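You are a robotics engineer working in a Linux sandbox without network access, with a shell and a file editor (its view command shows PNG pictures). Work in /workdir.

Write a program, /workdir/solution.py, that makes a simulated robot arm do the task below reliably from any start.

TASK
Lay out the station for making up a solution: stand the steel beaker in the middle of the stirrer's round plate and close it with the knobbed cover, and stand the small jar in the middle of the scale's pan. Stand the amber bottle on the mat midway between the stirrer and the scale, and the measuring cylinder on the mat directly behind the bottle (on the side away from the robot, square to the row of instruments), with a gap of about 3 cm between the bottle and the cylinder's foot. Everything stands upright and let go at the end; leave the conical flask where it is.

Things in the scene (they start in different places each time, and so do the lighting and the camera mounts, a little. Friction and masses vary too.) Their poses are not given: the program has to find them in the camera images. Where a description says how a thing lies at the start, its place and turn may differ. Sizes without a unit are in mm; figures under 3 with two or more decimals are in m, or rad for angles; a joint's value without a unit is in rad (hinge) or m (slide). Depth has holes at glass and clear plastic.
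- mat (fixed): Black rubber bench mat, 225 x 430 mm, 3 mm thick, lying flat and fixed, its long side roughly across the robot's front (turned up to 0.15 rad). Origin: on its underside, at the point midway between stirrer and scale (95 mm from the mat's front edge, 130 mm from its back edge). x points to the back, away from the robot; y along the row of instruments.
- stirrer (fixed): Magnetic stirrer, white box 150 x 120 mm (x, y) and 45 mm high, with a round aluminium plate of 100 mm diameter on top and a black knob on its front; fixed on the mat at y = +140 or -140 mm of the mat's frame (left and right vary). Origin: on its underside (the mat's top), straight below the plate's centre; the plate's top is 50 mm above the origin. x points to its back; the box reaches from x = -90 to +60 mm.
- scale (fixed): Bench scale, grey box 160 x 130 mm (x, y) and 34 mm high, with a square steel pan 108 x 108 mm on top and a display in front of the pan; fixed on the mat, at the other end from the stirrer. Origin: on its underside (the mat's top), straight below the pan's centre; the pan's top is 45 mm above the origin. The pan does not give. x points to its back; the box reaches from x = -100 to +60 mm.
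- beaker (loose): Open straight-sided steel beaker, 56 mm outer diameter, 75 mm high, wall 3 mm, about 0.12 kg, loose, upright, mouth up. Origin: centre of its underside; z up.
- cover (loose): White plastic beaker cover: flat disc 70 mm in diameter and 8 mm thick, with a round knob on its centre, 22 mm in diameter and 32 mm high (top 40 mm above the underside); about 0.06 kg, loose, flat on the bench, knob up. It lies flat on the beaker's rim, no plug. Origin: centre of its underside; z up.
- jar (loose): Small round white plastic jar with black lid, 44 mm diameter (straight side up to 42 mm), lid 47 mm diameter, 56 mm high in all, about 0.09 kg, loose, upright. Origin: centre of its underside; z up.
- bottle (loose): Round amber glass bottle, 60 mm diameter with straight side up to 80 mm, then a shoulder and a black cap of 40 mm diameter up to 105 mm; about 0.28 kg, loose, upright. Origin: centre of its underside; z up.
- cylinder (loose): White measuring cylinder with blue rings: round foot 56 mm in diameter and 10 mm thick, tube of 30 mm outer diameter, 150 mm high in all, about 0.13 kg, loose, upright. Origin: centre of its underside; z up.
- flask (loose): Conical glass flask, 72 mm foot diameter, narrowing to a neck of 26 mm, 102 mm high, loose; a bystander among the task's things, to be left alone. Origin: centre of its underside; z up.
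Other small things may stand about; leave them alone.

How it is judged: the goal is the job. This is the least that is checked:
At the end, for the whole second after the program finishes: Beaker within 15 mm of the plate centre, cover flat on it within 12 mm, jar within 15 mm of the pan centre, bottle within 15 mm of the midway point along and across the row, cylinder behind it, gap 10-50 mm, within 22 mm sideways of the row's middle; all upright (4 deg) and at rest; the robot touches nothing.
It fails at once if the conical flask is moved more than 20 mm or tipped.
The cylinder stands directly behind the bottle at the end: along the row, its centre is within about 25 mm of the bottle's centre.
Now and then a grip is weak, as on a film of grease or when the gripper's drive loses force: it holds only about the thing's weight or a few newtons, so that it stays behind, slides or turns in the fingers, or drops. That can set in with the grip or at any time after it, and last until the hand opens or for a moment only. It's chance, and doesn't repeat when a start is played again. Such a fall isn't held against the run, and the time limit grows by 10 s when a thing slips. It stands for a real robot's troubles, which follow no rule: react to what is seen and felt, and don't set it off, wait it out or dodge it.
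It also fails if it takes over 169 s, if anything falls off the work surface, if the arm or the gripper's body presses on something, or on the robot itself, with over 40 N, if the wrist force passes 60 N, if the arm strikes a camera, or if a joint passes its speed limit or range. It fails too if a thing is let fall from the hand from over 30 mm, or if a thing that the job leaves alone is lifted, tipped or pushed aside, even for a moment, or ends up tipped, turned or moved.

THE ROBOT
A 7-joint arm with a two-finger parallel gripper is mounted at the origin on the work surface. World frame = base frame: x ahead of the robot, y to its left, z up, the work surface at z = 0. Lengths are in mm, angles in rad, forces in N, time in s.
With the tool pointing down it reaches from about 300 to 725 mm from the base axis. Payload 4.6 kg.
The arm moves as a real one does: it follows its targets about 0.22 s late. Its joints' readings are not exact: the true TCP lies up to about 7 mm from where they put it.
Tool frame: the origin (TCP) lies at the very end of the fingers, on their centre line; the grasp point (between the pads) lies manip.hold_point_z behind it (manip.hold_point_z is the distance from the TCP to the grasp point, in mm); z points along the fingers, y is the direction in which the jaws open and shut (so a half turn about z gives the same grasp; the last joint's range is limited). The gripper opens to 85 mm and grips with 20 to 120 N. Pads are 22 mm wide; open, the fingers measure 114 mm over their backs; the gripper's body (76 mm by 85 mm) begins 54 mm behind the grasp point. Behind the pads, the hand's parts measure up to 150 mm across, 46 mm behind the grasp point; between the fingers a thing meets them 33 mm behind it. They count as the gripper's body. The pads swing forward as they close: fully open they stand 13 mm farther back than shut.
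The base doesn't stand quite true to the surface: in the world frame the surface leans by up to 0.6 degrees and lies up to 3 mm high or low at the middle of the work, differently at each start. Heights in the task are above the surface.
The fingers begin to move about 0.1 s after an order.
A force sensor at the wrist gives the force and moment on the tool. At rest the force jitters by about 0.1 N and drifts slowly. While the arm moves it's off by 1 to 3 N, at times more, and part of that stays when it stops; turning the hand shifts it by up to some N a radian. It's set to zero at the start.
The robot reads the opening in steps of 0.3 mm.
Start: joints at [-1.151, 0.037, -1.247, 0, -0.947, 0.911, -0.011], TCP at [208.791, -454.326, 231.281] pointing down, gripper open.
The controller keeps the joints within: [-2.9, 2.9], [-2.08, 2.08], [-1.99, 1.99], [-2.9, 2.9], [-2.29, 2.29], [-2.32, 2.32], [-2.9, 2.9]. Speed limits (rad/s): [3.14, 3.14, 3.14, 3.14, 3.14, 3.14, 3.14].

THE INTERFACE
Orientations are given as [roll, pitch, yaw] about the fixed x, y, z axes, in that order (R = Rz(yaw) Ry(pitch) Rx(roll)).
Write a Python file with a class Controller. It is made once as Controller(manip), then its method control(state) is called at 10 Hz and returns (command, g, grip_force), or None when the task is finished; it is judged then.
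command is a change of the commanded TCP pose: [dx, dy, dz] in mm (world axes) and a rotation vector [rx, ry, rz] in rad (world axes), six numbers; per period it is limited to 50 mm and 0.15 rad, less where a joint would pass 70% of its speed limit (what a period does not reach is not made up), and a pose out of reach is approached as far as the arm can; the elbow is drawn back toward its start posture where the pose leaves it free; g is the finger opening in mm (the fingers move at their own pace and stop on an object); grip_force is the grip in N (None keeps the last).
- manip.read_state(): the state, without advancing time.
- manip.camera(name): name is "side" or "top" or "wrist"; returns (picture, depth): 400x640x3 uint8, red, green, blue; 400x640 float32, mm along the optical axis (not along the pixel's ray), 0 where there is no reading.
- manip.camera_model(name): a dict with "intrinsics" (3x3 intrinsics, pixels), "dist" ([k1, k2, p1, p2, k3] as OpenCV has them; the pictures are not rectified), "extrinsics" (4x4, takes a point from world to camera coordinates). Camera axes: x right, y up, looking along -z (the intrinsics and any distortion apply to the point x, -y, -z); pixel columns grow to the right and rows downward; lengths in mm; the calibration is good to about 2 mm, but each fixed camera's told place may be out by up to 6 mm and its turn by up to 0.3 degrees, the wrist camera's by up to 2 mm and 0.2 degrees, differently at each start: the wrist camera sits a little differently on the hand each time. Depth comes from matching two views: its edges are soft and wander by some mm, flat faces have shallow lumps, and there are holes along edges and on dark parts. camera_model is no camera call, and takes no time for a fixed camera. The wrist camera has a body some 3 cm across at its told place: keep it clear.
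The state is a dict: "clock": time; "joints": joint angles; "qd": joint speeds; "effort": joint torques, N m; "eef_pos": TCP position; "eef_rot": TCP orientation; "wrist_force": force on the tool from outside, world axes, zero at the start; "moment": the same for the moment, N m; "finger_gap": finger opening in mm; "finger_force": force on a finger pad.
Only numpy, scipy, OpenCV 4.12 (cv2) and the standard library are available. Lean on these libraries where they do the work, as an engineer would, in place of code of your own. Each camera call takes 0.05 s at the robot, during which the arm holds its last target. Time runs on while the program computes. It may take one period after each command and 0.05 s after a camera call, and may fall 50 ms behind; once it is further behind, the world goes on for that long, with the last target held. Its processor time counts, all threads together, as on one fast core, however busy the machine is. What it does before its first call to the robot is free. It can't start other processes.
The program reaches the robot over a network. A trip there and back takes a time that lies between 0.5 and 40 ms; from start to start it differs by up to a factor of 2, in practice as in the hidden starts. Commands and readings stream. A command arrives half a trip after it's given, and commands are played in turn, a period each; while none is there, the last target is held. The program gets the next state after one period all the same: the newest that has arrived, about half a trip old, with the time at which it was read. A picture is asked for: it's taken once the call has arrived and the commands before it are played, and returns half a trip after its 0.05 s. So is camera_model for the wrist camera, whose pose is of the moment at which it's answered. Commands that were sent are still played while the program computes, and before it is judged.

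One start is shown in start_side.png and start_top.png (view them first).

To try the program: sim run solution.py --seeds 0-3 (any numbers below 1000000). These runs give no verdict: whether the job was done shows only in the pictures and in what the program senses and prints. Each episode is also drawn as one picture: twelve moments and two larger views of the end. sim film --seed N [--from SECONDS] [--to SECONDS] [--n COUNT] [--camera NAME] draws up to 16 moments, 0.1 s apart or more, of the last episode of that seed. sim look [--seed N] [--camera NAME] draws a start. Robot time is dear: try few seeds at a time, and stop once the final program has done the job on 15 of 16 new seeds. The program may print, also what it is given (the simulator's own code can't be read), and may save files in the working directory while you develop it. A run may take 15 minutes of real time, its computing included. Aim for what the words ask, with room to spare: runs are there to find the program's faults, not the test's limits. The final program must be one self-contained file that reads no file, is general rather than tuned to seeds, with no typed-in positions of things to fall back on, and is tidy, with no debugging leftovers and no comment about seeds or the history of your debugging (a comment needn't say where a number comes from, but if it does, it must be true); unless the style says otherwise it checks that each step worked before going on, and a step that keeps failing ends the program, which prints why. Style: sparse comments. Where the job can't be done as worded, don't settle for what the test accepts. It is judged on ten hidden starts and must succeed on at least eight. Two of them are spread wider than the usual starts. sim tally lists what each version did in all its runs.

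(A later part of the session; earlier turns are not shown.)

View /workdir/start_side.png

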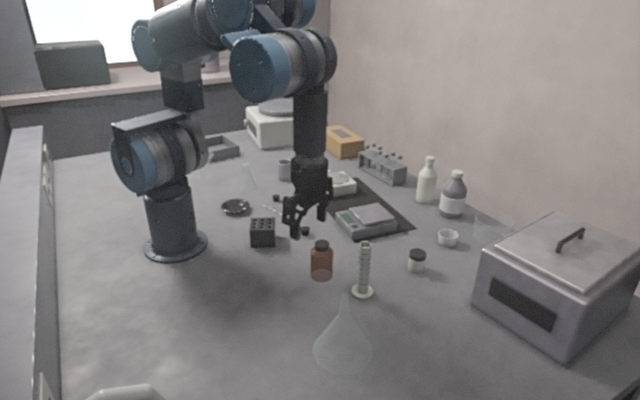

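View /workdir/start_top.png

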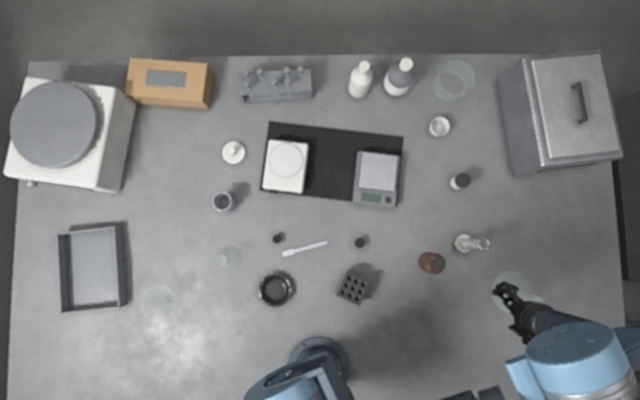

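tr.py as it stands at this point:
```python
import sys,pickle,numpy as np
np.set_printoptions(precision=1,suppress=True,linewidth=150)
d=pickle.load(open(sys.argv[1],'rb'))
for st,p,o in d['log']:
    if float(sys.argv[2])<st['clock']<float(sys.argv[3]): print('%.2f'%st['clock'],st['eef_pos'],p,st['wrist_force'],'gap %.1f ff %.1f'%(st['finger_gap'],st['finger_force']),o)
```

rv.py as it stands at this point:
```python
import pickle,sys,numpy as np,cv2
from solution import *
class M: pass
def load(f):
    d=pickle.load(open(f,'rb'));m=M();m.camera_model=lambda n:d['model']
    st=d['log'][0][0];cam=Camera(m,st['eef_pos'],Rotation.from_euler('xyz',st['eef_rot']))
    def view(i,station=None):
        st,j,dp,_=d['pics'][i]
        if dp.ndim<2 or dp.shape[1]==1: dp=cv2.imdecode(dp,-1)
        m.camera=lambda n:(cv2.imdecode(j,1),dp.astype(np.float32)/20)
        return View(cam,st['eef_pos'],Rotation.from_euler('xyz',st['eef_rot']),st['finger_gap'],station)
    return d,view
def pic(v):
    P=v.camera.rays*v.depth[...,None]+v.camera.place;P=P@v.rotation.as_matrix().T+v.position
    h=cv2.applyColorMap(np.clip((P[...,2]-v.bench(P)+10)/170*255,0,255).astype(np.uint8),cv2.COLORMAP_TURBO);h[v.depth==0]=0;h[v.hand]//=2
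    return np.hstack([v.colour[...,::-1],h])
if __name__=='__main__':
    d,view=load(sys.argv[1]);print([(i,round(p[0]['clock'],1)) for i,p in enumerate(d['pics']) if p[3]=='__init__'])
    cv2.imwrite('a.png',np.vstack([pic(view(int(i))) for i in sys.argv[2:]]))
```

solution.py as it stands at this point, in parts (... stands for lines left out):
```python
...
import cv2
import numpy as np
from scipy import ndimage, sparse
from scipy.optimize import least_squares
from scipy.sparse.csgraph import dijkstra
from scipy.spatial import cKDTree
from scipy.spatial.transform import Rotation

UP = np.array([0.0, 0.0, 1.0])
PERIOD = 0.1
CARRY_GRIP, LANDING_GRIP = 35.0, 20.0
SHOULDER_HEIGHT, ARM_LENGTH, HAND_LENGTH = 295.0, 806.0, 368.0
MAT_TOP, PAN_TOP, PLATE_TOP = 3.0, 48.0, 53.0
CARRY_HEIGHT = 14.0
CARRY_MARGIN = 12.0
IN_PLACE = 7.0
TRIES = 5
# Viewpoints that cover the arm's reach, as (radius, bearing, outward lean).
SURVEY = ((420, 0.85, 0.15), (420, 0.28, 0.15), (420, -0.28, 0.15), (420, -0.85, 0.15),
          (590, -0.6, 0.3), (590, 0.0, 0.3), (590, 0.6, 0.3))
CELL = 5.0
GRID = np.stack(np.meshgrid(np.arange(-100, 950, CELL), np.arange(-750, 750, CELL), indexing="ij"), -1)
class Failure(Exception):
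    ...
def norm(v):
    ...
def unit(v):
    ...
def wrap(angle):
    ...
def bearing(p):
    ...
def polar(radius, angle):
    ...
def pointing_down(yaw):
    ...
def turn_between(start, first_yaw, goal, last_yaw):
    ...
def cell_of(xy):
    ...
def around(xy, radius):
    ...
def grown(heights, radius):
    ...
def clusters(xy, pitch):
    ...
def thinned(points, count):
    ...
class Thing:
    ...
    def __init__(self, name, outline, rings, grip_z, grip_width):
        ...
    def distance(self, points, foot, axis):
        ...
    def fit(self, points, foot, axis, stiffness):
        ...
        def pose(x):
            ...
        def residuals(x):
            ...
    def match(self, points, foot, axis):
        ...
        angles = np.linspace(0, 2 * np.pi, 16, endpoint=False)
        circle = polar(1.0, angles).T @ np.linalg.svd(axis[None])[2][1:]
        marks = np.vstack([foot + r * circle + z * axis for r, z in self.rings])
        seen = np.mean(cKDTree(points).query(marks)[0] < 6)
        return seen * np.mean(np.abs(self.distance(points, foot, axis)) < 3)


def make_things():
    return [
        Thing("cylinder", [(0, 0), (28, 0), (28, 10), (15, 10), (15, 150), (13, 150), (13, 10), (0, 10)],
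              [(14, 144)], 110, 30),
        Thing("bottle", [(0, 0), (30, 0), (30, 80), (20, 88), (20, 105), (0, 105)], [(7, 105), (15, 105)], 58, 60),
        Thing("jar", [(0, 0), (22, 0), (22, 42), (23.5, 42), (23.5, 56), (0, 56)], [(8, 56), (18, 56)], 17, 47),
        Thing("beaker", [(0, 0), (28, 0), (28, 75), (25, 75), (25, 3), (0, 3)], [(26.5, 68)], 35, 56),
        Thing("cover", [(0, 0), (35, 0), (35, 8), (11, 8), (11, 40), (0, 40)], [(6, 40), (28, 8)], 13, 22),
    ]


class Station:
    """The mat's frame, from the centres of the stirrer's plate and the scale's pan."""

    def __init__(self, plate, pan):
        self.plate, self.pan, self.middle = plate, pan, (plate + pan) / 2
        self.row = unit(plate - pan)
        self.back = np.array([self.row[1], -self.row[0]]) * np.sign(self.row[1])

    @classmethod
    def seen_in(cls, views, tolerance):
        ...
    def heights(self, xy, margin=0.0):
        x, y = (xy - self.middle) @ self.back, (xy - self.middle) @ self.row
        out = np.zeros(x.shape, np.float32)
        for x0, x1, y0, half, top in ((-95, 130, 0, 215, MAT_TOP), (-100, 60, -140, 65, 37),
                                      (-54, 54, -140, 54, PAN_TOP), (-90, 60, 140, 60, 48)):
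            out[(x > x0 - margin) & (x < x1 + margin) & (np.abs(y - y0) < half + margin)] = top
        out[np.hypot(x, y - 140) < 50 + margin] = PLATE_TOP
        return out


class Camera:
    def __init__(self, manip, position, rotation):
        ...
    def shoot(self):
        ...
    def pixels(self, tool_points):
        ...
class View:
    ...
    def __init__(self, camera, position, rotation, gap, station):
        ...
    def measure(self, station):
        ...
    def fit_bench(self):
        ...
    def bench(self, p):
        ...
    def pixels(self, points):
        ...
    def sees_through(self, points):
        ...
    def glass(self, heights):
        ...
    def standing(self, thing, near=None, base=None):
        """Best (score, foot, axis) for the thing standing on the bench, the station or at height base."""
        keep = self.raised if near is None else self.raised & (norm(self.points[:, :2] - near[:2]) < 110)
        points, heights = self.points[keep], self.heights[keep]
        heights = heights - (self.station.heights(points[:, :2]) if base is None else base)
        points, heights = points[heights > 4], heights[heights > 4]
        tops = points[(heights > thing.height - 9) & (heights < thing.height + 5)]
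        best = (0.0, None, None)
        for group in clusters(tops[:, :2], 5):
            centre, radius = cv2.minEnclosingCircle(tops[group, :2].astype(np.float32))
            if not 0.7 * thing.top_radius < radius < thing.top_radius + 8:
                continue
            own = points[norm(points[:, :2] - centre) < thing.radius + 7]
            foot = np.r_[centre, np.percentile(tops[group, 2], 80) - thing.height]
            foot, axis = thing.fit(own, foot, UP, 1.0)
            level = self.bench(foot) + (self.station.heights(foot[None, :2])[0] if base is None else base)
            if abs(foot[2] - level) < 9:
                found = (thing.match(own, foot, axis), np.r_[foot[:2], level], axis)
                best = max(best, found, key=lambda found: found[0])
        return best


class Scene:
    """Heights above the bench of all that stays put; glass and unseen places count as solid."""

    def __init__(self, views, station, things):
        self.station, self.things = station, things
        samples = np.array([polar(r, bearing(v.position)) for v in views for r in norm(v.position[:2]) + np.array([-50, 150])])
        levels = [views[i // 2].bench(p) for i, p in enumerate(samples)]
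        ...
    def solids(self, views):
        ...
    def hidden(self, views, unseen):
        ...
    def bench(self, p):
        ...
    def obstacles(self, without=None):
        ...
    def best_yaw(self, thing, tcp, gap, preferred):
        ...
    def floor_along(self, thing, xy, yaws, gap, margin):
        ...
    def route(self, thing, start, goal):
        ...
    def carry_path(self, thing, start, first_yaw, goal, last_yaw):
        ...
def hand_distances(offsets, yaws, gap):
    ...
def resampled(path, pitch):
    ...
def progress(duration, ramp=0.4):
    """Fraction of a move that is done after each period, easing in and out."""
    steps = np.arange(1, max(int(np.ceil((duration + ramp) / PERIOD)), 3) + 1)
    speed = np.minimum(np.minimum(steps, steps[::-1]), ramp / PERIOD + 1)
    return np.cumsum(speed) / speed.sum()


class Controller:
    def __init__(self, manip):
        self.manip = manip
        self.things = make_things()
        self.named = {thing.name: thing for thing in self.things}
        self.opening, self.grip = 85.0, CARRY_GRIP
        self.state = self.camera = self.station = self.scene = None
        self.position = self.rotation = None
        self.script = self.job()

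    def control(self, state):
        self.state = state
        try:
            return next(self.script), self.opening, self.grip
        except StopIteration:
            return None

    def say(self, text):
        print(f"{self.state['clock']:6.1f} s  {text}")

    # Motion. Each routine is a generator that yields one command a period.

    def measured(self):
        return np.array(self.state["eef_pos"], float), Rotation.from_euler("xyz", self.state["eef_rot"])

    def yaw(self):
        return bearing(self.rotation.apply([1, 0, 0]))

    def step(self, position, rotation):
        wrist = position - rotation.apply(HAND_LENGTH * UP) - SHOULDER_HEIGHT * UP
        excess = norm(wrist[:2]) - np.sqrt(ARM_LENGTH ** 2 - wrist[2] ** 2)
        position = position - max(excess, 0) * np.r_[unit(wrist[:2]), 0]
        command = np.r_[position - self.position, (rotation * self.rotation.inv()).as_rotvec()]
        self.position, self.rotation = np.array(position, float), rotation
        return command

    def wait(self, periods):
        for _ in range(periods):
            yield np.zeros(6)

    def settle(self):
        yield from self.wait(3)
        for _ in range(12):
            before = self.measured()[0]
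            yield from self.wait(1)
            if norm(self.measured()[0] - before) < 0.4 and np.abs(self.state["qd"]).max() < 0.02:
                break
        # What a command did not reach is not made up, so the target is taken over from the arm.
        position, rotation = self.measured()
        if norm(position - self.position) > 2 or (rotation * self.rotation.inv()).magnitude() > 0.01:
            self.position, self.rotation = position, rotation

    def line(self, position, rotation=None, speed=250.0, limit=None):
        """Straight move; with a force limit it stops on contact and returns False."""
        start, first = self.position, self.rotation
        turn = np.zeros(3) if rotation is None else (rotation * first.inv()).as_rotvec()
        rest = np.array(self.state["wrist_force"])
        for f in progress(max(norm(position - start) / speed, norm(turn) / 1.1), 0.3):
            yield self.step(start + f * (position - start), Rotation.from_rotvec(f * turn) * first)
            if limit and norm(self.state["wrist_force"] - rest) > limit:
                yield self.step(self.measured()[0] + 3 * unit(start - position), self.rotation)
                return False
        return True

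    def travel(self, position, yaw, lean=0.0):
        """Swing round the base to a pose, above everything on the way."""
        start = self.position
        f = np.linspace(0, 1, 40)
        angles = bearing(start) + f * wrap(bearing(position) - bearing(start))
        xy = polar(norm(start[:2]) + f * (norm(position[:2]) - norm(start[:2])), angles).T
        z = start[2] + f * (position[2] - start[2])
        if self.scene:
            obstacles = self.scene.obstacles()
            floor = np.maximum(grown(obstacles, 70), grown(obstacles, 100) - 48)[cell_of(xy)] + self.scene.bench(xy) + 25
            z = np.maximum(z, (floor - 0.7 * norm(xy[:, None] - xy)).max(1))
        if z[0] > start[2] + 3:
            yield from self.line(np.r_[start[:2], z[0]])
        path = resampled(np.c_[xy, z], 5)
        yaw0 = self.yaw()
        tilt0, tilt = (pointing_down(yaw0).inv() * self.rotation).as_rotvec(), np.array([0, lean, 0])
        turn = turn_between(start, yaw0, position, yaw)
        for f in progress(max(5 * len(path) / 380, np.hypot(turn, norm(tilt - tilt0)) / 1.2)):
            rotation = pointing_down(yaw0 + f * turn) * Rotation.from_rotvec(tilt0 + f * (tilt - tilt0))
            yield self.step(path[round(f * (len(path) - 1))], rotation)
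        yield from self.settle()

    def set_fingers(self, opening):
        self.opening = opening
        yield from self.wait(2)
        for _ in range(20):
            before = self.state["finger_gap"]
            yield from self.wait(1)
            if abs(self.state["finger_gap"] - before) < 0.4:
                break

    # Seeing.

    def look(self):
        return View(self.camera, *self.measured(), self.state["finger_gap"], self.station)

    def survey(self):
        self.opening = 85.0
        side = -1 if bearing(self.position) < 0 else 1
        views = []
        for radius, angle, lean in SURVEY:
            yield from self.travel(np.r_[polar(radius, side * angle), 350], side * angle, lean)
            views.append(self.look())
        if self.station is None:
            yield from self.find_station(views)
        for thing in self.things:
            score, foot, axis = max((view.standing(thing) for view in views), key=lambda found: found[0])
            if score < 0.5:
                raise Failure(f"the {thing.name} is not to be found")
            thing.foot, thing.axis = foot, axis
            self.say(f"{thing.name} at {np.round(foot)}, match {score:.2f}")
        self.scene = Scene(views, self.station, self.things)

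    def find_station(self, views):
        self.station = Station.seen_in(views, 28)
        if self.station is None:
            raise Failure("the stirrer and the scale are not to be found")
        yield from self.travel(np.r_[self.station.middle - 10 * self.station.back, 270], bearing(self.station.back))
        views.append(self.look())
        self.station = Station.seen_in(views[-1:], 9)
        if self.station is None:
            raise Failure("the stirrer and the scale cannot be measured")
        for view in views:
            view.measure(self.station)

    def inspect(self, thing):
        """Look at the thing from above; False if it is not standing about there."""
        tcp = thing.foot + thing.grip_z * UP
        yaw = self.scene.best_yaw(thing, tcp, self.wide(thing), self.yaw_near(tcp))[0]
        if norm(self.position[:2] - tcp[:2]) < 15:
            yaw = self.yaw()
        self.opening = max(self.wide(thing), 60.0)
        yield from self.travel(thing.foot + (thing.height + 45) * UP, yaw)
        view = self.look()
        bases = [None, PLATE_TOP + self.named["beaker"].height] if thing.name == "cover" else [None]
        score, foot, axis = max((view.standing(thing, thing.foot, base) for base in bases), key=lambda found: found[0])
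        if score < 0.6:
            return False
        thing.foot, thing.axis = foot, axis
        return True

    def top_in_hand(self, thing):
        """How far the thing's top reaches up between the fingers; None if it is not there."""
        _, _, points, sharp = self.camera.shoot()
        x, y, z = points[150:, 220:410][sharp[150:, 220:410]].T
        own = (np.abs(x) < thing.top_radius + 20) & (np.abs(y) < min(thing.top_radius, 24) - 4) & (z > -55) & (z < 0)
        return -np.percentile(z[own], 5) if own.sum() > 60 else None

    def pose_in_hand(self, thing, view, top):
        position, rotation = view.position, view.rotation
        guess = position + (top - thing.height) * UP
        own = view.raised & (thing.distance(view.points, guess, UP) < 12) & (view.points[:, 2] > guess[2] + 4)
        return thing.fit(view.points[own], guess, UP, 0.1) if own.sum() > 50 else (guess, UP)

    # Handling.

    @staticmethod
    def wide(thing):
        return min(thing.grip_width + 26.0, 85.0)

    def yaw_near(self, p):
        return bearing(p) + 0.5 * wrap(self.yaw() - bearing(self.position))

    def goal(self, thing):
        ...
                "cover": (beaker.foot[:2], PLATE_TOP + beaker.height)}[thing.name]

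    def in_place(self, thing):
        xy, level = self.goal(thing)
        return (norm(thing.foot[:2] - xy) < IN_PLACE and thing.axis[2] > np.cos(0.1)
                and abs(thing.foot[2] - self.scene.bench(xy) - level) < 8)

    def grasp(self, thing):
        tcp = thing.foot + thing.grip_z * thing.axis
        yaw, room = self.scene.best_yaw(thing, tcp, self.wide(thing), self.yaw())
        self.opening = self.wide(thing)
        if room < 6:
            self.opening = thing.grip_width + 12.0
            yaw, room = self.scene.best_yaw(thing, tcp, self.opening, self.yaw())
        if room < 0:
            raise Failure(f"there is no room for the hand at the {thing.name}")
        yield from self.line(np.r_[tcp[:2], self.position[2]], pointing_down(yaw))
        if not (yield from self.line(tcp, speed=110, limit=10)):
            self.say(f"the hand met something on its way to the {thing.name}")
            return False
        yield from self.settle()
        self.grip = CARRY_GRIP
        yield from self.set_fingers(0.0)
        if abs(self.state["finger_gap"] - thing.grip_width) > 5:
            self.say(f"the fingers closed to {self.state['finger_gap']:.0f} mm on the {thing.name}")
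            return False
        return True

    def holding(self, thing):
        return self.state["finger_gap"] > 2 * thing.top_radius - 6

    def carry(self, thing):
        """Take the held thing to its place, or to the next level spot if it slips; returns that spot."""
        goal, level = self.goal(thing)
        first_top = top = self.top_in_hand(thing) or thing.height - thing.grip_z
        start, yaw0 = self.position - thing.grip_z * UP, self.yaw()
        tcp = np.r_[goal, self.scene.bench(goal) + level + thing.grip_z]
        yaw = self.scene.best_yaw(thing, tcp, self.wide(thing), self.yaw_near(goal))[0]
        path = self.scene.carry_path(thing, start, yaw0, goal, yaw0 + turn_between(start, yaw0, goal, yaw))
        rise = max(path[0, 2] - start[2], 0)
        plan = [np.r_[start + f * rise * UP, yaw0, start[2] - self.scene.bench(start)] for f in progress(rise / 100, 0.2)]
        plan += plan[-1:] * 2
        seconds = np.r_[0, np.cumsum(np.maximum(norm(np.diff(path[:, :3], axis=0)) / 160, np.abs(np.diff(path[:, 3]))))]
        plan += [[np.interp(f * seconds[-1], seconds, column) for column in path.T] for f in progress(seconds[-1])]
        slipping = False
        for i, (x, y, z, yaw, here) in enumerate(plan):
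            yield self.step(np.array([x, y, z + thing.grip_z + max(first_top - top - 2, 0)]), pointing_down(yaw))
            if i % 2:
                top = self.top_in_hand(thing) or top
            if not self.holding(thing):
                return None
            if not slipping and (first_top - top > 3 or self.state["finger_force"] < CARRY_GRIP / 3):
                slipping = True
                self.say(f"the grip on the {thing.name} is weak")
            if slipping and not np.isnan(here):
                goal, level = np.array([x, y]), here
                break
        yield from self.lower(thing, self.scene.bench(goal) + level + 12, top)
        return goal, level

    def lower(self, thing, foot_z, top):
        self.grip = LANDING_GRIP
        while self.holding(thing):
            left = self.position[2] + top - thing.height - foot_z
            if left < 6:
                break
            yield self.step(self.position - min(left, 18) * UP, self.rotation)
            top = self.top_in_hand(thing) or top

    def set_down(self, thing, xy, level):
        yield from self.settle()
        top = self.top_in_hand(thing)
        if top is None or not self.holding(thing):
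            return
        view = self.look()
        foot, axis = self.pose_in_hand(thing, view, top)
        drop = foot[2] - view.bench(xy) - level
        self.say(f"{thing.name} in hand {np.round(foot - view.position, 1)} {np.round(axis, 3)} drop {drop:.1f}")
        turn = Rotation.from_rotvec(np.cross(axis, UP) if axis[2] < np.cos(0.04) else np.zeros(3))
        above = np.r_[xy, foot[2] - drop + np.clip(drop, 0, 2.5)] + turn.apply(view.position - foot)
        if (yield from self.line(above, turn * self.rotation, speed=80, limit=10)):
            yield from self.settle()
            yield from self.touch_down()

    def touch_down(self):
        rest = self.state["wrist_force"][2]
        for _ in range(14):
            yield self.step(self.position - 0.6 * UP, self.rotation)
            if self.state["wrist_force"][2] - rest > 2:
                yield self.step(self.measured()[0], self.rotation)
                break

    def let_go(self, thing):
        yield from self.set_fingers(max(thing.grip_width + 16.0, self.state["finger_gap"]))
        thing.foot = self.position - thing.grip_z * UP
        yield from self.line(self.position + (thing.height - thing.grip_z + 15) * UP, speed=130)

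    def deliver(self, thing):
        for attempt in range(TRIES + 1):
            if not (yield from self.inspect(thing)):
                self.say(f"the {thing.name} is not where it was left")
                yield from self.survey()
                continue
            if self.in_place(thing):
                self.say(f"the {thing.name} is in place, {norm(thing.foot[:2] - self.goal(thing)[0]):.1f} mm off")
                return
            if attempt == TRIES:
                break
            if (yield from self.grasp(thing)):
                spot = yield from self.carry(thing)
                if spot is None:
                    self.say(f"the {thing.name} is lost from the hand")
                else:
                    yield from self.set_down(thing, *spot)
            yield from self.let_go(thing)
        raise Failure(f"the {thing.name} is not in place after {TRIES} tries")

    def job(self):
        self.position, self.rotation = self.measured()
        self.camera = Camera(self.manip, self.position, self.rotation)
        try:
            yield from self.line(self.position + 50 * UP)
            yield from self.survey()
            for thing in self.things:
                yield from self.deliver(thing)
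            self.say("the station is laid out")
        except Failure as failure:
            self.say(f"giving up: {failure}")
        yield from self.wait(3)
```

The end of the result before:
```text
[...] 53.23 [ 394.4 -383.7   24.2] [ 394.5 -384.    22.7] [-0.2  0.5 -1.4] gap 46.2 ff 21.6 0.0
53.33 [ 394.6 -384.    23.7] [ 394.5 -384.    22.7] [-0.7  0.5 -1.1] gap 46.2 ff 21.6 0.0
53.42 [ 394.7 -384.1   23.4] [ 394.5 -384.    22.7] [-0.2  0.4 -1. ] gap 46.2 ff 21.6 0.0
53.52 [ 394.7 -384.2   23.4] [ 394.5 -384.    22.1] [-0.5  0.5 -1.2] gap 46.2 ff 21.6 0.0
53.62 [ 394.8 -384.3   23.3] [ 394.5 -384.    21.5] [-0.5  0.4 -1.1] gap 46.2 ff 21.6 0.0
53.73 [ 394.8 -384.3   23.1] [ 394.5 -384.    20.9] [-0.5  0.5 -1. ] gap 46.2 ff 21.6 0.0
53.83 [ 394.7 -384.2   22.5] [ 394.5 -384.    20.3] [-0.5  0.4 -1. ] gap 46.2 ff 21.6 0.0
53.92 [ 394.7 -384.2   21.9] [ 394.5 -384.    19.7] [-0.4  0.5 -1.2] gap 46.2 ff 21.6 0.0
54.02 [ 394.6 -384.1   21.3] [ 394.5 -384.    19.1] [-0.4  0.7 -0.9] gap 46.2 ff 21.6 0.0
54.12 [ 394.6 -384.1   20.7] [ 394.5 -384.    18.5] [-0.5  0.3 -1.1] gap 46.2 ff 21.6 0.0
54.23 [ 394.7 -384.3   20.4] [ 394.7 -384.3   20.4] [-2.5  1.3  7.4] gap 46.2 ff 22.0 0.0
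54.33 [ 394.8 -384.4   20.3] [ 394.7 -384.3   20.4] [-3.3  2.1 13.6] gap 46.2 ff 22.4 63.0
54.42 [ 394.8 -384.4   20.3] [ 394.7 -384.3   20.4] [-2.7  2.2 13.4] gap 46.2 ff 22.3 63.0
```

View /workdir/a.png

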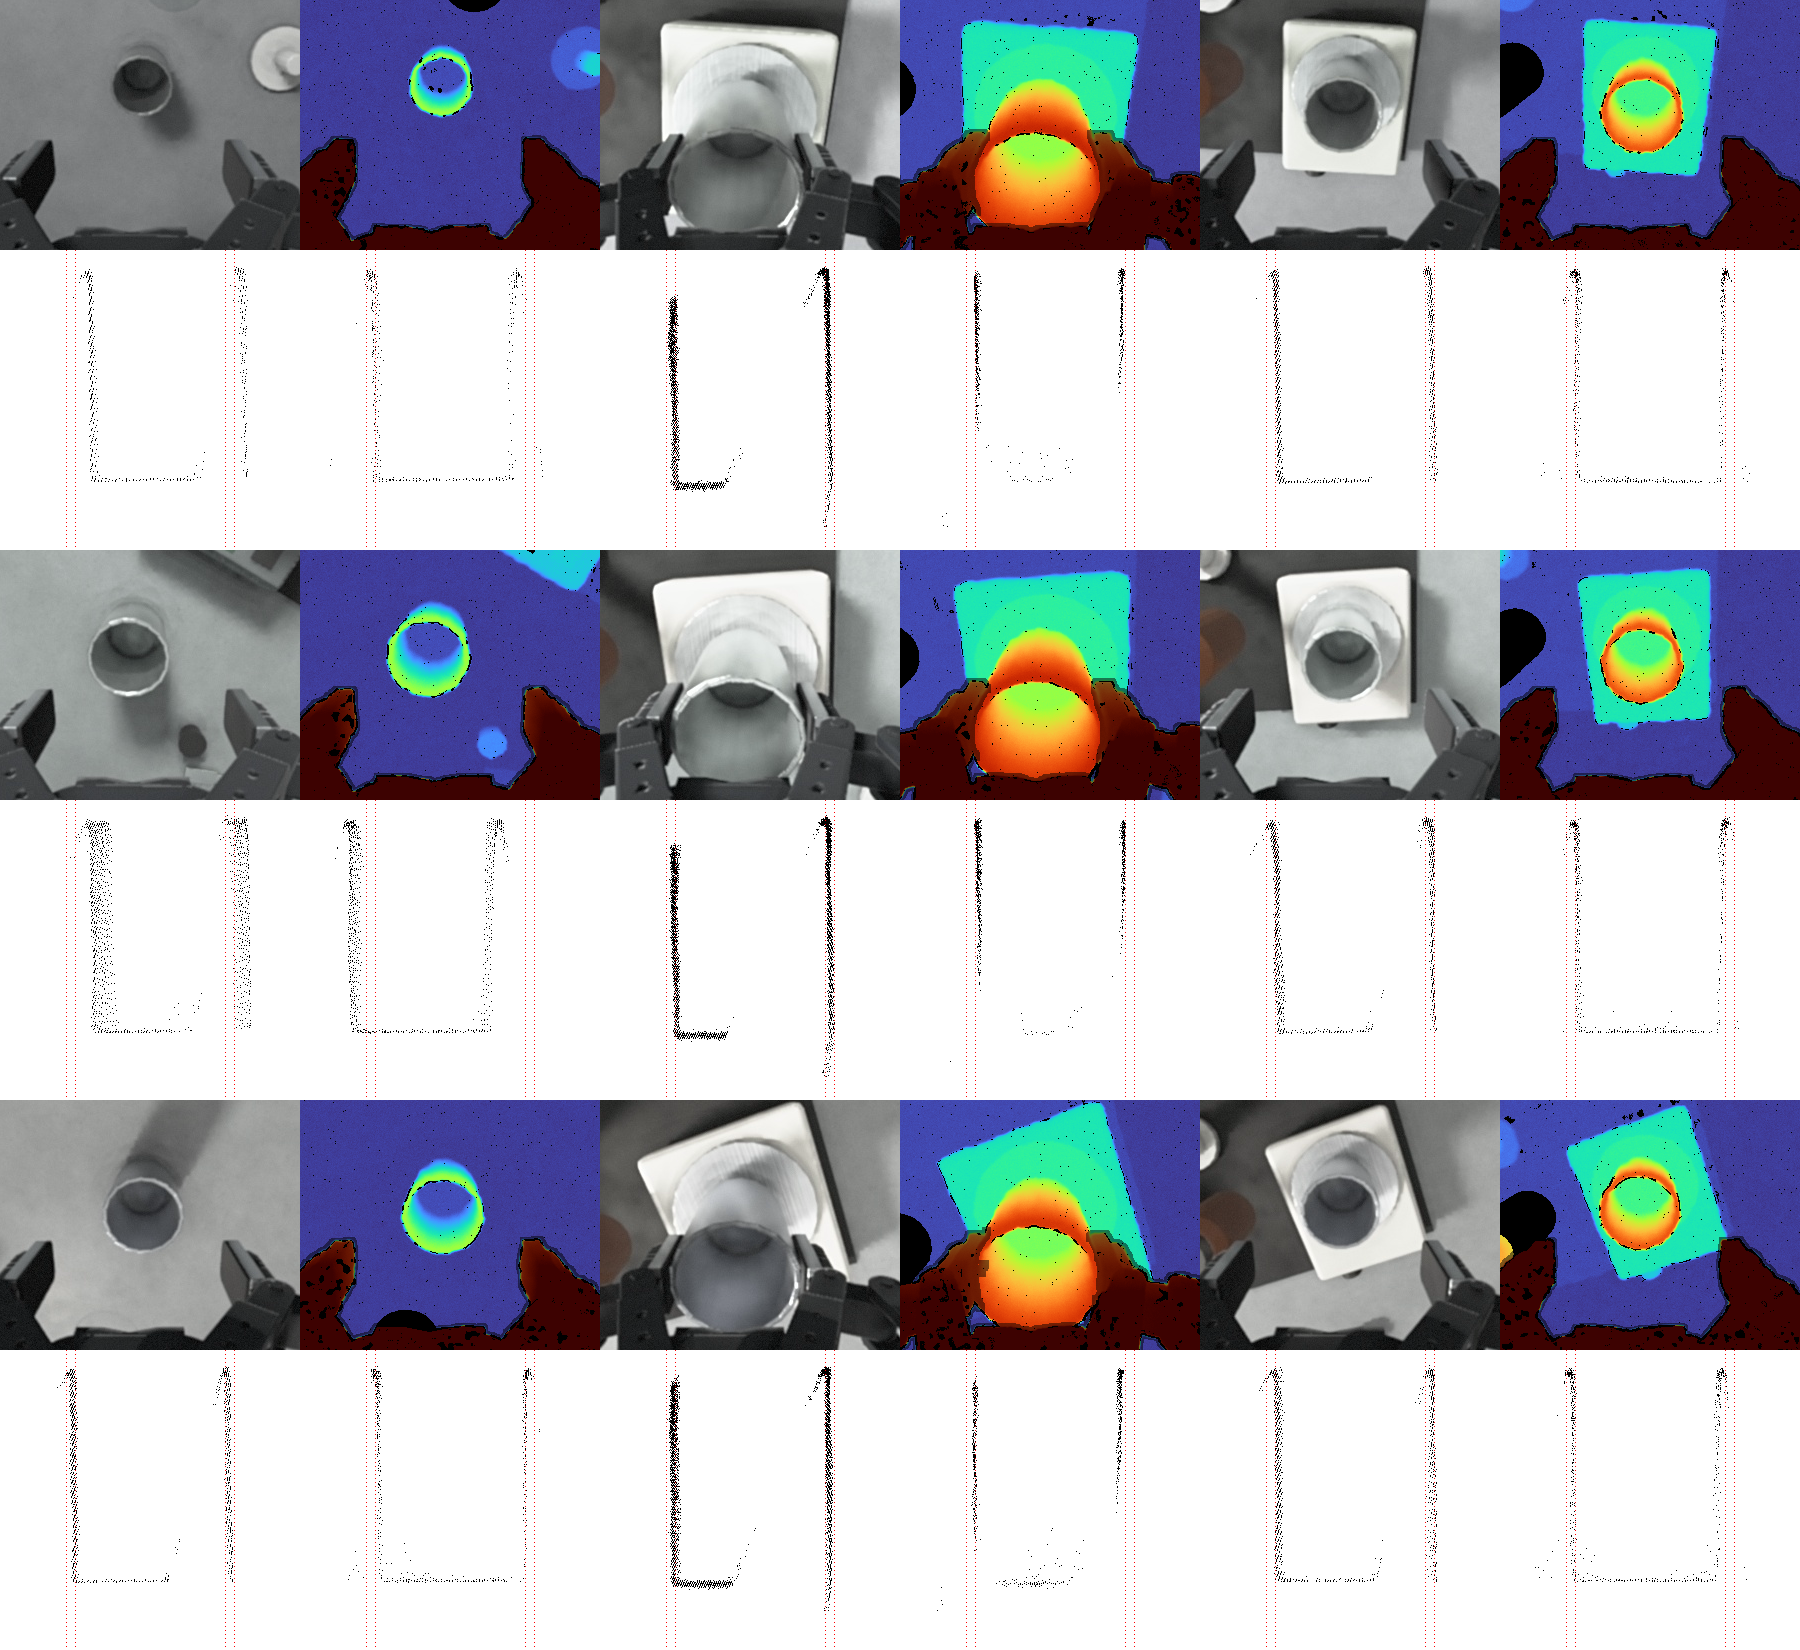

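```bash
cd /workdir; python3 tr.py data/r34697.pkl 87.3 90.2; python3 tr.py data/r12158.pkl 88.8 91.2; python3 - <<'E'
from rv import *
for f in ('data/r34697.pkl','data/r12158.pkl'):
    d,view=load(f);st=Station.seen_in([view(7)],9)
    for i in [i for i,p in enumerate(d['pics']) if p[3]=='__init__'][-5:]:
        v=view(i,st);q=v.points[(norm(v.points[:,:2]-st.plate)<48)];h=q[:,2]-v.bench(q)
        print(round(d['pics'][i][0]['clock'],1),v.position.round(1),'bench',v.bench(st.plate).round(1),np.degrees(v.plane[:2]).round(2),'plate',np.median(h[abs(h-53)<4]) if (abs(h-53)<4).any() else None)
E
```

```text
87.32 [582.6  80.  155.1] [609.7  87.8 155.2] [ 0.6  0.1 -0.6] gap 20.8 ff 34.2 0.0
87.47 [596.7  84.7 155.2] [612.9  88.2 155.2] [ 1.7  0.5 -0.1] gap 20.8 ff 34.2 0.0
87.58 [602.7  86.3 155.3] [612.9  88.2 155.2] [0.9 0.6 0.2] gap 20.8 ff 34.2 0.0
87.72 [609.5  87.5 155.4] [612.9  88.2 155.2] [ 1.   0.2 -0.5] gap 20.8 ff 34.2 0.0
87.83 [611.4  87.8 155.4] [612.9  88.2 155.2] [ 1.2  0.3 -0.4] gap 20.8 ff 34.2 0.0
87.92 [612.2  87.9 155.4] [612.9  88.2 155.2] [ 1.1  0.5 -0.5] gap 20.8 ff 34.2 0.0
88.03 [612.6  88.  155.4] [612.9  88.2 153.9] [ 1.   0.4 -0.5] gap 20.8 ff 34.2 0.0
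88.22 [612.8  88.  155.4] [612.9  88.3 151.3] [ 1.3  0.6 -0.2] gap 21.1 ff 23.5 0.0
88.33 [612.8  88.1 155.3] [613.   88.5 147.5] [ 0.8  0.6 -0.3] gap 21.1 ff 23.5 0.0
88.42 [613.1  88.2 154.3] [613.1  88.6 144.9] [ 1.1  0.1 -0.4] gap 21.1 ff 23.5 0.0
88.53 [613.1  88.3 151.5] [613.1  88.7 143.6] [ 1.   0.3 -0.2] gap 21.1 ff 23.5 0.0
88.62 [613.1  88.4 148.4] [613.1  88.7 143.6] [ 1.   0.3 -0.6] gap 21.1 ff 23.5 0.0
88.72 [613.2  88.5 146.5] [613.1  88.7 143.6] [-2.7  0.6 23.1] gap 21.1 ff 25.8 0.0
88.83 [613.7  88.6 146.5] [613.1  88.7 143.6] [-5.6 -0.9 31.8] gap 21.1 ff 26.5 0.0
88.92 [613.9  88.6 146.5] [613.1  88.7 143.6] [-6.7 -1.3 35.5] gap 21.1 ff 26.8 0.0
89.03 [614.   88.6 146.5] [614.   88.6 145.9] [-7.3 -1.4 37.1] gap 21.1 ff 27.0 0.0
89.12 [614.1  88.6 146.5] [614.   88.6 145.3] [-7.6 -1.2 38.3] gap 21.1 ff 27.1 0.0
89.22 [614.2  88.6 146.5] [614.2  88.6 146.5] [-8.4 -1.6 42. ] gap 21.1 ff 27.4 0.0
89.33 [614.3  88.6 146.5] [614.2  88.6 146.5] [-9.  -1.6 45.8] gap 21.1 ff 27.8 38.0
89.42 [614.3  88.6 146.5] [614.2  88.6 146.5] [-9.3 -1.7 46. ] gap 21.1 ff 27.8 38.0
89.53 [613.8  88.6 144.2] [614.2  88.6 146.5] [ 1.   0.2 -0.1] gap 34.4 ff 0.0 38.0
89.62 [613.7  88.6 143.7] [614.2  88.6 146.5] [1.2 0.5 0.3] gap 37.9 ff 0.0 38.0
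89.72 [613.7  88.6 143.7] [614.2  88.6 149.1] [1.2 0.5 0.6] gap 37.9 ff 0.0 38.0
89.83 [613.7  88.6 143.7] [614.2  88.6 154.4] [1.1 0.8 0.4] gap 37.9 ff 0.0 38.0
89.92 [613.2  88.5 144.1] [614.2  88.6 162.3] [1.3 0.4 0. ] gap 37.9 ff 0.0 38.0
90.03 [613.   88.5 146.8] [614.2  88.6 172.8] [ 0.9  0.8 -0.1] gap 37.9 ff 0.0 38.0
90.12 [613.1  88.5 151.9] [614.2  88.6 180.6] [ 0.6  0.7 -0.2] gap 37.9 ff 0.0 38.0
88.83 [ 573.6 -109.1  158.7] [ 573.8 -107.5  158.5] [ 0.6 -1.7 -0.3] gap 20.8 ff 34.2 0.0
88.92 [ 573.7 -108.3  158.7] [ 573.8 -107.5  158.5] [ 0.4 -1.7 -0.6] gap 20.8 ff 34.2 0.0
89.03 [ 573.7 -108.   158.7] [ 573.9 -107.4  157.2] [ 0.5 -1.8 -0.8] gap 20.8 ff 34.2 0.0
89.23 [ 573.7 -107.8  158.6] [ 574.  -107.2  154.7] [ 0.5 -1.9 -0.9] gap 20.8 ff 34.2 0.0
89.33 [ 573.4 -107.6  158.2] [ 574.3 -106.9  150.9] [ 0.4 -1.8 -0.5] gap 20.8 ff 34.2 0.0
89.43 [ 573.7 -107.5  157.1] [ 574.5 -106.7  148.4] [ 0.6 -1.9 -0.6] gap 20.8 ff 34.2 0.0
89.53 [ 574.1 -107.4  154.9] [ 574.6 -106.6  147.2] [ 0.6 -1.5 -0.3] gap 20.8 ff 34.2 0.0
89.63 [ 574.2 -107.1  152. ] [ 574.6 -106.6  147.2] [ 1.  -1.5 -0.5] gap 20.8 ff 34.2 0.0
89.73 [ 574.4 -106.9  149.7] [ 574.6 -106.6  147.2] [ 0.4 -1.4 -0.6] gap 20.8 ff 34.2 0.0
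89.83 [ 574.5 -106.8  148.4] [ 574.6 -106.6  147.2] [ 0.3 -1.5 -0.5] gap 20.8 ff 34.2 0.0
89.93 [ 574.6 -106.8  147.9] [ 574.6 -106.6  147.2] [ 0.4 -1.5 -0.5] gap 20.8 ff 34.2 0.0
90.03 [ 574.6 -106.8  147.6] [ 574.6 -106.6  146.6] [ 0.5 -1.5 -0.6] gap 20.8 ff 34.2 0.0
90.13 [ 574.6 -106.8  147.5] [ 574.6 -106.6  146. ] [ 0.6 -1.6 -0.4] gap 20.8 ff 34.2 0.0
90.23 [ 574.6 -106.8  147.3] [ 574.6 -106.6  145.4] [ 0.4 -1.7 -0.5] gap 20.8 ff 34.2 0.0
90.33 [ 574.6 -106.8  146.8] [ 574.6 -106.6  144.8] [ 0.3 -1.5 -0.4] gap 20.8 ff 34.2 0.0
90.43 [ 574.6 -106.8  146.3] [ 574.6 -106.6  144.2] [ 0.7 -2.  -0.5] gap 20.8 ff 34.2 0.0
90.53 [ 574.6 -106.8  145.7] [ 574.6 -106.6  143.6] [ 0.5 -1.6 -0.5] gap 20.8 ff 34.2 0.0
90.63 [ 574.6 -106.8  145.1] [ 574.6 -106.6  143. ] [ 0.9 -1.6 -0.5] gap 20.8 ff 34.2 0.0
90.73 [ 574.7 -106.8  144.8] [ 574.7 -106.8  144.8] [-1.8 -1.3 10.4] gap 20.8 ff 35.2 0.0
90.83 [ 574.9 -106.8  144.8] [ 574.7 -106.8  144.8] [-3.5 -1.1 17.5] gap 20.8 ff 35.9 38.0
90.93 [ 574.9 -106.8  144.8] [ 574.7 -106.8  144.8] [-3.6 -1.  17.7] gap 20.8 ff 35.9 38.0
91.03 [ 574.8 -106.8  144.5] [ 574.7 -106.8  144.8] [ 0.5 -1.7  0. ] gap 34.2 ff 0.0 38.0
91.13 [ 574.9 -106.8  144.5] [ 574.7 -106.8  144.8] [ 0.5 -1.6  0.1] gap 37.9 ff 0.0 38.0
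71.4 [615.1  89.6 103. ] bench 0.3 [ 0.95 -0.35] plate 53.01583823512712
75.5 [613.6  89.3 173.7] bench 0.3 [ 0.92 -0.35] plate 53.161027216973146
77.9 [ 624.1 -337.5   87.7] bench -3.2 [ 0.7  -0.74] plate None
88.0 [612.6  88.  155.4] bench 0.3 [ 0.94 -0.34] plate 53.015045547456836
91.8 [613.2  88.5 215.6] bench 0.2 [ 0.93 -0.34] plate 53.039248018280915
76.2 [ 572.1 -107.8  106.7] bench 3.6 [ 0.43 -0.18] plate 52.98321229565822
80.3 [ 573.4 -106.3  177.1] bench 3.5 [ 0.42 -0.18] plate 53.20551591041055
82.2 [ 585.8 -369.3   89.8] bench 1.4 [ 0.25 -0.44] plate 52.46718992681383
89.0 [ 573.7 -108.   158.7] bench 3.5 [ 0.43 -0.19] plate 53.03268758767969
93.3 [ 574.5 -106.9  216.8] bench 3.4 [ 0.44 -0.18] plate 53.00120372733767
```

```bash
cd /workdir; python3 - <<'E'
s=open('solution.py').read()
def between(a,b,new):
    global s
    i=s.index(a); j=s.index(b,i); s=s[:i]+new+s[j:]
def rep(a,b):
    global s
    assert a in s,a
    s=s.replace(a,b)
rep("CARRY_GRIP, LANDING_GRIP = 35.0, 20.0\n","GRIP_FORCE = 28.0\n")
rep("self.opening, self.grip = 85.0, CARRY_GRIP\n","self.opening = 85.0\n")
rep("self.opening, self.grip\n","self.opening, GRIP_FORCE\n")
between("def make_things():","class Station:",'''def make_things():
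    """Tallest first, the order in which they are moved. Thin walls are given by their mid-surface."""
    return [
        Thing("cylinder", [(0, 0), (28, 0), (28, 10), (14, 10), (14, 150), (0, 150)], [(14, 144)], 110, 30),
        Thing("bottle", [(0, 0), (30, 0), (30, 80), (20, 90), (20, 105), (0, 105)], [(7, 105), (15, 105)], 58, 60),
        Thing("beaker", [(0, 4), (26, 4), (26, 75), (0, 75)], [(26, 68)], 35, 56),
        Thing("jar", [(0, 0), (22, 0), (22, 42), (23.5, 42), (23.5, 56), (0, 56)], [(8, 56), (18, 56)], 17, 47),
        Thing("cover", [(0, 0), (35, 0), (35, 8), (11, 8), (11, 40), (0, 40)], [(6, 40), (28, 8)], 13, 22),
    ]


def best_of(found):
    return max(found, key=lambda entry: entry[0], default=(0.0, None, None))


''')
rep("        best = (0.0, None, None)\n","        found = []\n")
between("            if abs(foot[2] - level) < 9:","class Scene",'''            if abs(foot[2] - level) < 9:
                found.append((thing.match(own, foot, axis), foot, axis))
        return best_of(found)


''')
rep("(heights < thing.height + 5)","(heights < thing.height + 8)")
between("    def survey(","    def find_station(",'''    def viewpoints(self):
        side = -1 if bearing(self.position) < 0 else 1
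        return [(np.r_[polar(radius, side * angle), 350], side * angle, lean) for radius, angle, lean in SURVEY]

    def over_station(self):
        return self.travel(np.r_[self.station.middle - 10 * self.station.back, 270], bearing(self.station.back))

    def survey(self):
        views = []
        for pose in self.viewpoints():
            yield from self.travel(*pose)
            views.append(self.look())
        yield from self.find_station(views)
        for thing in self.things:
            score, thing.foot, thing.axis = best_of(view.standing(thing) for view in views)
            if score < 0.5:
                raise Failure(f"the {thing.name} is not to be found")
        self.scene = Scene(views, self.station, self.things)

''')
rep("        yield from self.travel(np.r_[self.station.middle - 10 * self.station.back, 270], bearing(self.station.back))\n        views","        yield from self.over_station()\n        views")
between("    def inspect(","    def top_in_hand(",'''    def spot(self, thing, view, near):
        """Update the thing's pose from a view; False if it is not seen standing."""
        on_beaker = [PLATE_TOP + self.named["beaker"].height] if thing.name == "cover" else []
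        for base in [None] + on_beaker + ([0, SCALE_TOP, PAN_TOP] if near is not None else []):
            score, foot, axis = view.standing(thing, near, base)
            if score > 0.6 and all(norm(foot - other.foot) > 25 for other in self.things if other is not thing):
                thing.foot, thing.axis = foot, axis
                return True
        return False

    def inspect(self, thing):
        tcp = thing.foot + thing.grip_z * UP
        yaw = self.yaw()
        if norm(self.position[:2] - tcp[:2]) > 15:
            yaw = self.scene.best_yaw(thing, tcp, self.wide(thing), self.yaw_near(tcp))[0]
        self.opening = max(self.wide(thing), 60.0)
        yield from self.travel(thing.foot + (thing.height + 45) * UP, yaw)
        return self.spot(thing, self.look(), thing.foot)

    def locate(self, thing):
        """Measure the thing from close above, searching for it if it is not where it was last seen."""
        if (yield from self.inspect(thing)):
            return
        self.say(f"searching for the {thing.name}")
        self.opening = 85.0
        for pose in [(np.r_[thing.foot[:2], 320], bearing(thing.foot))] + self.viewpoints():
            yield from self.travel(*pose)
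            if self.spot(thing, self.look(), None) and (yield from self.inspect(thing)):
                return
        raise Failure(f"the {thing.name} is nowhere to be seen upright; it may have fallen over")

''')
rep("MAT_TOP, PAN_TOP, PLATE_TOP = 3.0, 48.0, 53.0","MAT_TOP, SCALE_TOP, PAN_TOP, STIRRER_TOP, PLATE_TOP = 3.0, 37.0, 48.0, 48.0, 53.0")
rep("65, 37)","65, SCALE_TOP)");rep("140, 60, 48))","140, 60, STIRRER_TOP))")
between("    def pose_in_hand(","    # Handling",'''    def pose_in_hand(self, thing, view, top):
        foot, axis = view.position + (top - thing.height) * UP, UP
        points = view.points[view.raised & (norm(view.points - view.position) < 160)]
        for _ in range(2):
            own = points[(thing.distance(points, foot, axis) < 12) & (points[:, 2] > foot[2] + 4)]
            if len(own) > 50:
                foot, axis = thing.fit(own, foot, axis, 0.1)
        return foot, axis

''')
i=s.index("    def grasp(")
s=s[:i]+'''    def holding(self, thing):
        return self.state["finger_gap"] > 2 * thing.top_radius - 6

    def grasp(self, thing):
        options = []
        for penalty, spare, higher in ((0, 26, 0), (8, 14, 0), (12, 14, 10)):
            tcp, opening = thing.foot + (thing.grip_z + higher) * thing.axis, min(thing.grip_width + spare, 85.0)
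            yaw, room = self.scene.best_yaw(thing, tcp, opening, self.yaw())
            options.append((min(room, 14) - penalty if room > 0 else -np.inf, tcp, yaw, opening))
        merit, tcp, yaw, self.opening = best_of(options)
        if np.isinf(merit):
            raise Failure(f"there is no room for the hand at the {thing.name}")
        yield from self.line(np.r_[tcp[:2], self.position[2]], pointing_down(yaw))
        if not (yield from self.line(tcp, speed=90, limit=10)):
            self.say(f"the hand met something on its way to the {thing.name}")
            return False
        for spare in (8, 4, 1, -2, -5):
            self.opening = thing.grip_width + spare
            yield from self.wait(1)
        yield from self.set_fingers(0.0)
        if abs(self.state["finger_gap"] - thing.grip_width) > 5:
            self.say(f"the fingers closed to {self.state['finger_gap']:.0f} mm on the {thing.name}")
            return False
        return True

    def plan_carry(self, thing, goal, level):
        """One row a period: x, y and z of the foot, yaw, and the level to stand on there (else nan)."""
        start, yaw0 = np.r_[self.position[:2], thing.foot[2]], self.yaw()
        tcp = np.r_[goal, self.scene.bench(goal) + level + thing.grip_z]
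        yaw = self.scene.best_yaw(thing, tcp, self.wide(thing), self.yaw_near(goal))[0]
        path = self.scene.carry_path(thing, start, yaw0, goal, yaw0 + turn_between(start, yaw0, goal, yaw))
        rise = max(path[0, 2] - start[2], 0)
        lift = np.r_[progress(rise / 100, 0.2), 1]
        plan = [np.r_[start + f * rise * UP, yaw0, start[2] - self.scene.bench(start)] for f in lift]
        steps = np.diff(path, axis=0)
        seconds = np.r_[0, np.cumsum(np.maximum(norm(steps[:, :3]) / 170, np.abs(steps[:, 3]) / 1.2))]
        plan += [[np.interp(f * seconds[-1], seconds, column) for column in path.T] for f in progress(seconds[-1], 0.3)]
        return np.array(plan)

    def carry(self, thing):
        """Take the held thing to its place, or to the next level spot if the grip fails; returns that spot."""
        goal, level = self.goal(thing)
        plan = self.plan_carry(thing, goal, level)
        hold = self.position[2] - thing.foot[2]
        first_top = top = self.top_in_hand(thing) or thing.height - hold
        weak = False
        for i, row in enumerate(plan):
            yield self.step(row[:3] + (hold + max(first_top - top - 2, 0)) * UP, pointing_down(row[3]))
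            top = self.top_in_hand(thing) or top
            if not self.holding(thing):
                return None
            if not weak and (first_top - top > 3 or self.state["finger_force"] < GRIP_FORCE / 3):
                weak = True
                self.say(f"the grip on the {thing.name} is weak")
            # The arm lags, so the nearest place to stop is a row or two back.
            stops = [stop for stop in plan[max(i - 2, 0):i + 1] if not np.isnan(stop[4])]
            if weak and stops:
                goal, level = stops[0][:2], stops[0][4]
                yield self.step(np.r_[goal, self.position[2]], self.rotation)
                break
        yield from self.lower(thing, self.scene.bench(goal) + level + CARRY_HEIGHT, top)
        return goal, level

    def lower(self, thing, foot_z, top):
        """Quick part of the way down, keeping an eye on the thing."""
        rest = self.state["wrist_force"][2]
        for _ in range(30):
            left = self.position[2] + top - thing.height - foot_z
            if not self.holding(thing) or left < 3 and self.measured()[0][2] < self.position[2] + 3:
                break
            if self.state["wrist_force"][2] - rest > 8:
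                yield self.step(self.measured()[0] + 2 * UP, self.rotation)
                break
            yield self.step(self.position - np.clip(left, -5, 15) * UP, self.rotation)
            top = self.top_in_hand(thing) or top

    def set_down(self, thing, xy, level):
        """Bring the thing upright over xy, then let it down until the surface is felt."""
        yield from self.settle()
        top = self.top_in_hand(thing) or thing.height - thing.grip_z
        if not self.holding(thing):
            return
        view = self.look()
        foot, axis = self.pose_in_hand(thing, view, top)
        drop = foot[2] - view.bench(xy) - level
        turn = Rotation.from_rotvec(np.cross(axis, UP) if axis[2] < np.cos(0.05) else np.zeros(3))
        lift = max(4 - drop, 0) if turn.magnitude() or norm(foot[:2] - xy) > 4 else 0
        above = np.r_[xy, foot[2] + lift] + turn.apply(view.position - foot)
        if not (yield from self.line(above, turn * self.rotation, speed=60, limit=15)):
            return
        rest = self.state["wrist_force"][2]
        for _ in range(int((max(drop + lift, 0) + 7) / 0.8)):
            yield self.step(self.position - 0.8 * UP, self.rotation)
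            if self.state["wrist_force"][2] - rest > 3:
                yield self.step(self.measured()[0] + 0.5 * UP, self.rotation)
                break

    def let_go(self, thing):
        yield from self.set_fingers(max(thing.grip_width + 16.0, self.opening))
        thing.foot = self.position - thing.grip_z * UP
        yield from self.line(self.position + (thing.height - thing.grip_z + 15) * UP, speed=130)

    def move(self, thing):
        if (yield from self.grasp(thing)):
            spot = yield from self.carry(thing)
            if spot is None:
                self.say(f"the {thing.name} is lost from the hand")
            else:
                yield from self.set_down(thing, *spot)
        yield from self.let_go(thing)

    def deliver(self, thing):
        yield from self.locate(thing)
        while not self.in_place(thing):
            if self.tries[thing.name] == TRIES:
                raise Failure(f"the {thing.name} is not in place after {TRIES} tries")
            self.tries[thing.name] += 1
            yield from self.move(thing)
            yield from self.locate(thing)
            beaker = self.named["beaker"]
            if thing.name == "cover" and thing.foot[2] < beaker.foot[2] + beaker.height - 10:
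                # A cover that came down elsewhere may have struck the beaker.
                yield from self.deliver(beaker)
                yield from self.locate(thing)
        self.say(f"the {thing.name} is in place, {norm(thing.foot[:2] - self.goal(thing)[0]):.1f} mm off")

    def review(self):
        """The things that a look at the whole station does not show in place; the beaker is under its cover."""
        self.opening = 85.0
        yield from self.over_station()
        view = self.look()
        return [thing for thing in self.things if thing.name != "beaker"
                and not (self.spot(thing, view, thing.foot) and self.in_place(thing))]

    def job(self):
        self.position, self.rotation = self.measured()
        self.camera = Camera(self.manip, self.position, self.rotation)
        try:
            yield from self.line(self.position + 50 * UP)
            yield from self.survey()
            for thing in self.things:
                yield from self.deliver(thing)
            for thing in (yield from self.review()):
                yield from self.deliver(thing)
            self.say("the station is laid out")
        except Failure as failure:
            self.say(f"giving up: {failure}")
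        yield from self.wait(3)
'''
rep("        self.opening = 85.0\n        self.state","        self.tries = dict.fromkeys(self.named, 0)\n        self.opening = 85.0\n        self.state")
open('solution.py','w').write(s)
E
cat > off3.py <<'E'
import sys
from rv import *
np.set_printoptions(precision=1,suppress=True)
for f in sys.argv[1:]:
    d,view=load(f);V=[view(i) for i in range(8)]
    st=Station.seen_in(V[-1:],9)
    for v in V:v.measure(st)
    T=make_things();print(f)
    for t in (T[0],T[2]):
        r=[v.standing(t) for v in V];print(t.name,[round(float(a[0]),2) for a in r])
    idx=[i for i,p in enumerate(d['pics']) if p[3]=='__init__'][8:]
    for i in idx:
        v=view(i,st)
        for t in T:
            if abs(v.position[2]-0)>0 and d['pics'][i][0]['finger_gap']>59.9:
                a=v.standing(t,v.position)
                if a[0]>.5 and norm(a[1][:2]-v.position[:2])<25: print('  ',t.name,round(a[0],2),a[1][:2]-v.position[:2],'z %.1f'%(a[1][2]-v.bench(a[1])),'tilt %.1f'%np.degrees(np.arccos(a[2][2])),end=';')
    print()
E
python3 off3.py data/r69778.pkl data/r76546.pkl data/r46243.pkl old/r50928.pkl
```

```text
data/r69778.pkl
cylinder [0.78, 0.98, 0.96, 0.0, 0.0, 0.12, 0.0, 0.91]
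beaker [0.0, 0.71, 0.98, 0.61, 0.6, 0.0, 0.0, 0.66]
   cylinder 0.99 [-3.4  0.7] z -0.2 tilt 0.4;   cylinder 0.99 [2.  0.6] z 2.7 tilt 0.9;   bottle 1.0 [ 1.1 -0.5] z -0.2 tilt 1.3;   bottle 1.0 [0.3 0.4] z 2.7 tilt 1.3;   jar 1.0 [-4.8 -0.3] z -0.2 tilt 0.5;   jar 1.0 [0.3 0.3] z -0.1 tilt 0.9;   jar 1.0 [0.6 1.2] z 48.0 tilt 1.1;   beaker 0.99 [2.  7.2] z 1.2 tilt 1.6;   beaker 0.99 [2.7 0.2] z 54.1 tilt 1.4;   cover 1.0 [-2.7 -0.9] z -0.2 tilt 0.9;
data/r76546.pkl
cylinder [0.0, 0.0, 0.49, 0.0, 0.98, 0.0, 0.0, 0.0]
beaker [0.0, 0.98, 0.85, 0.97, 0.93, 0.0, 0.0, 0.36]
   cylinder 0.99 [-0.8  1.6] z -0.2 tilt 0.8;   cylinder 1.0 [ 2.8 -0.3] z 2.9 tilt 0.9;   bottle 1.0 [-1.3  0.2] z -0.4 tilt 1.1;   bottle 1.0 [2.2 0.6] z 2.6 tilt 1.5;   jar 1.0 [-1.1 -2.9] z -0.3 tilt 1.2;   jar 1.0 [1.4 0.5] z 47.6 tilt 1.4;   beaker 0.98 [ 4.2 10.5] z 1.0 tilt 1.6;   beaker 0.99 [ 2.9 -1.1] z 54.1 tilt 1.8;   cover 1.0 [-2.4 -0.1] z -0.2 tilt 1.1;
data/r46243.pkl
cylinder [0.61, 0.61, 0.0, 0.0, 0.0, 0.96, 0.0, 0.97]
beaker [0.99, 0.98, 0.6, 0.0, 0.0, 0.85, 0.77, 0.97]
   cylinder 0.99 [-3.8 -1.3] z -0.5 tilt 0.2;   cylinder 0.99 [1.4 0.6] z 2.8 tilt 0.1;   bottle 1.0 [-2.1 -0.7] z -0.3 tilt 0.6;   bottle 1.0 [2.2 2.1] z 2.6 tilt 0.9;   jar 1.0 [-0.   3.2] z -0.3 tilt 0.2;   jar 1.0 [0.9 2. ] z 47.6 tilt 0.6;   beaker 0.99 [ 0.  -1.6] z 1.1 tilt 1.1;   beaker 0.98 [2.8 0.2] z 54.0 tilt 0.7;   cover 1.0 [-2.6  0.7] z -0.3 tilt 0.7;
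old/r50928.pkl
cylinder [0.0, 0.0, 0.98, 0.99, 0.98, 0.14, 0.0, 0.0]
beaker [0.98, 0.86, 0.62, 0.0, 0.0, 0.67, 0.49, 0.55]
   cylinder 0.98 [ 1.  -0.3] z -0.1 tilt 0.7;   cylinder 0.99 [ 1.9 -0.5] z 2.8 tilt 0.4;   bottle 1.0 [-1.5  0.2] z -0.8 tilt 1.2;   bottle 0.99 [2.4 0.4] z 2.4 tilt 0.8;   jar 0.99 [-7.4  0.4] z -0.4 tilt 0.5;   jar 1.0 [1.1 0.1] z 47.5 tilt 0.9;   beaker 0.99 [0.7 4.6] z 1.4 tilt 1.1;   beaker 0.99 [ 2.  -0.5] z 54.1 tilt 1.2;   cover 1.0 [-1.5  2.4] z -0.3 tilt 0.6;
```

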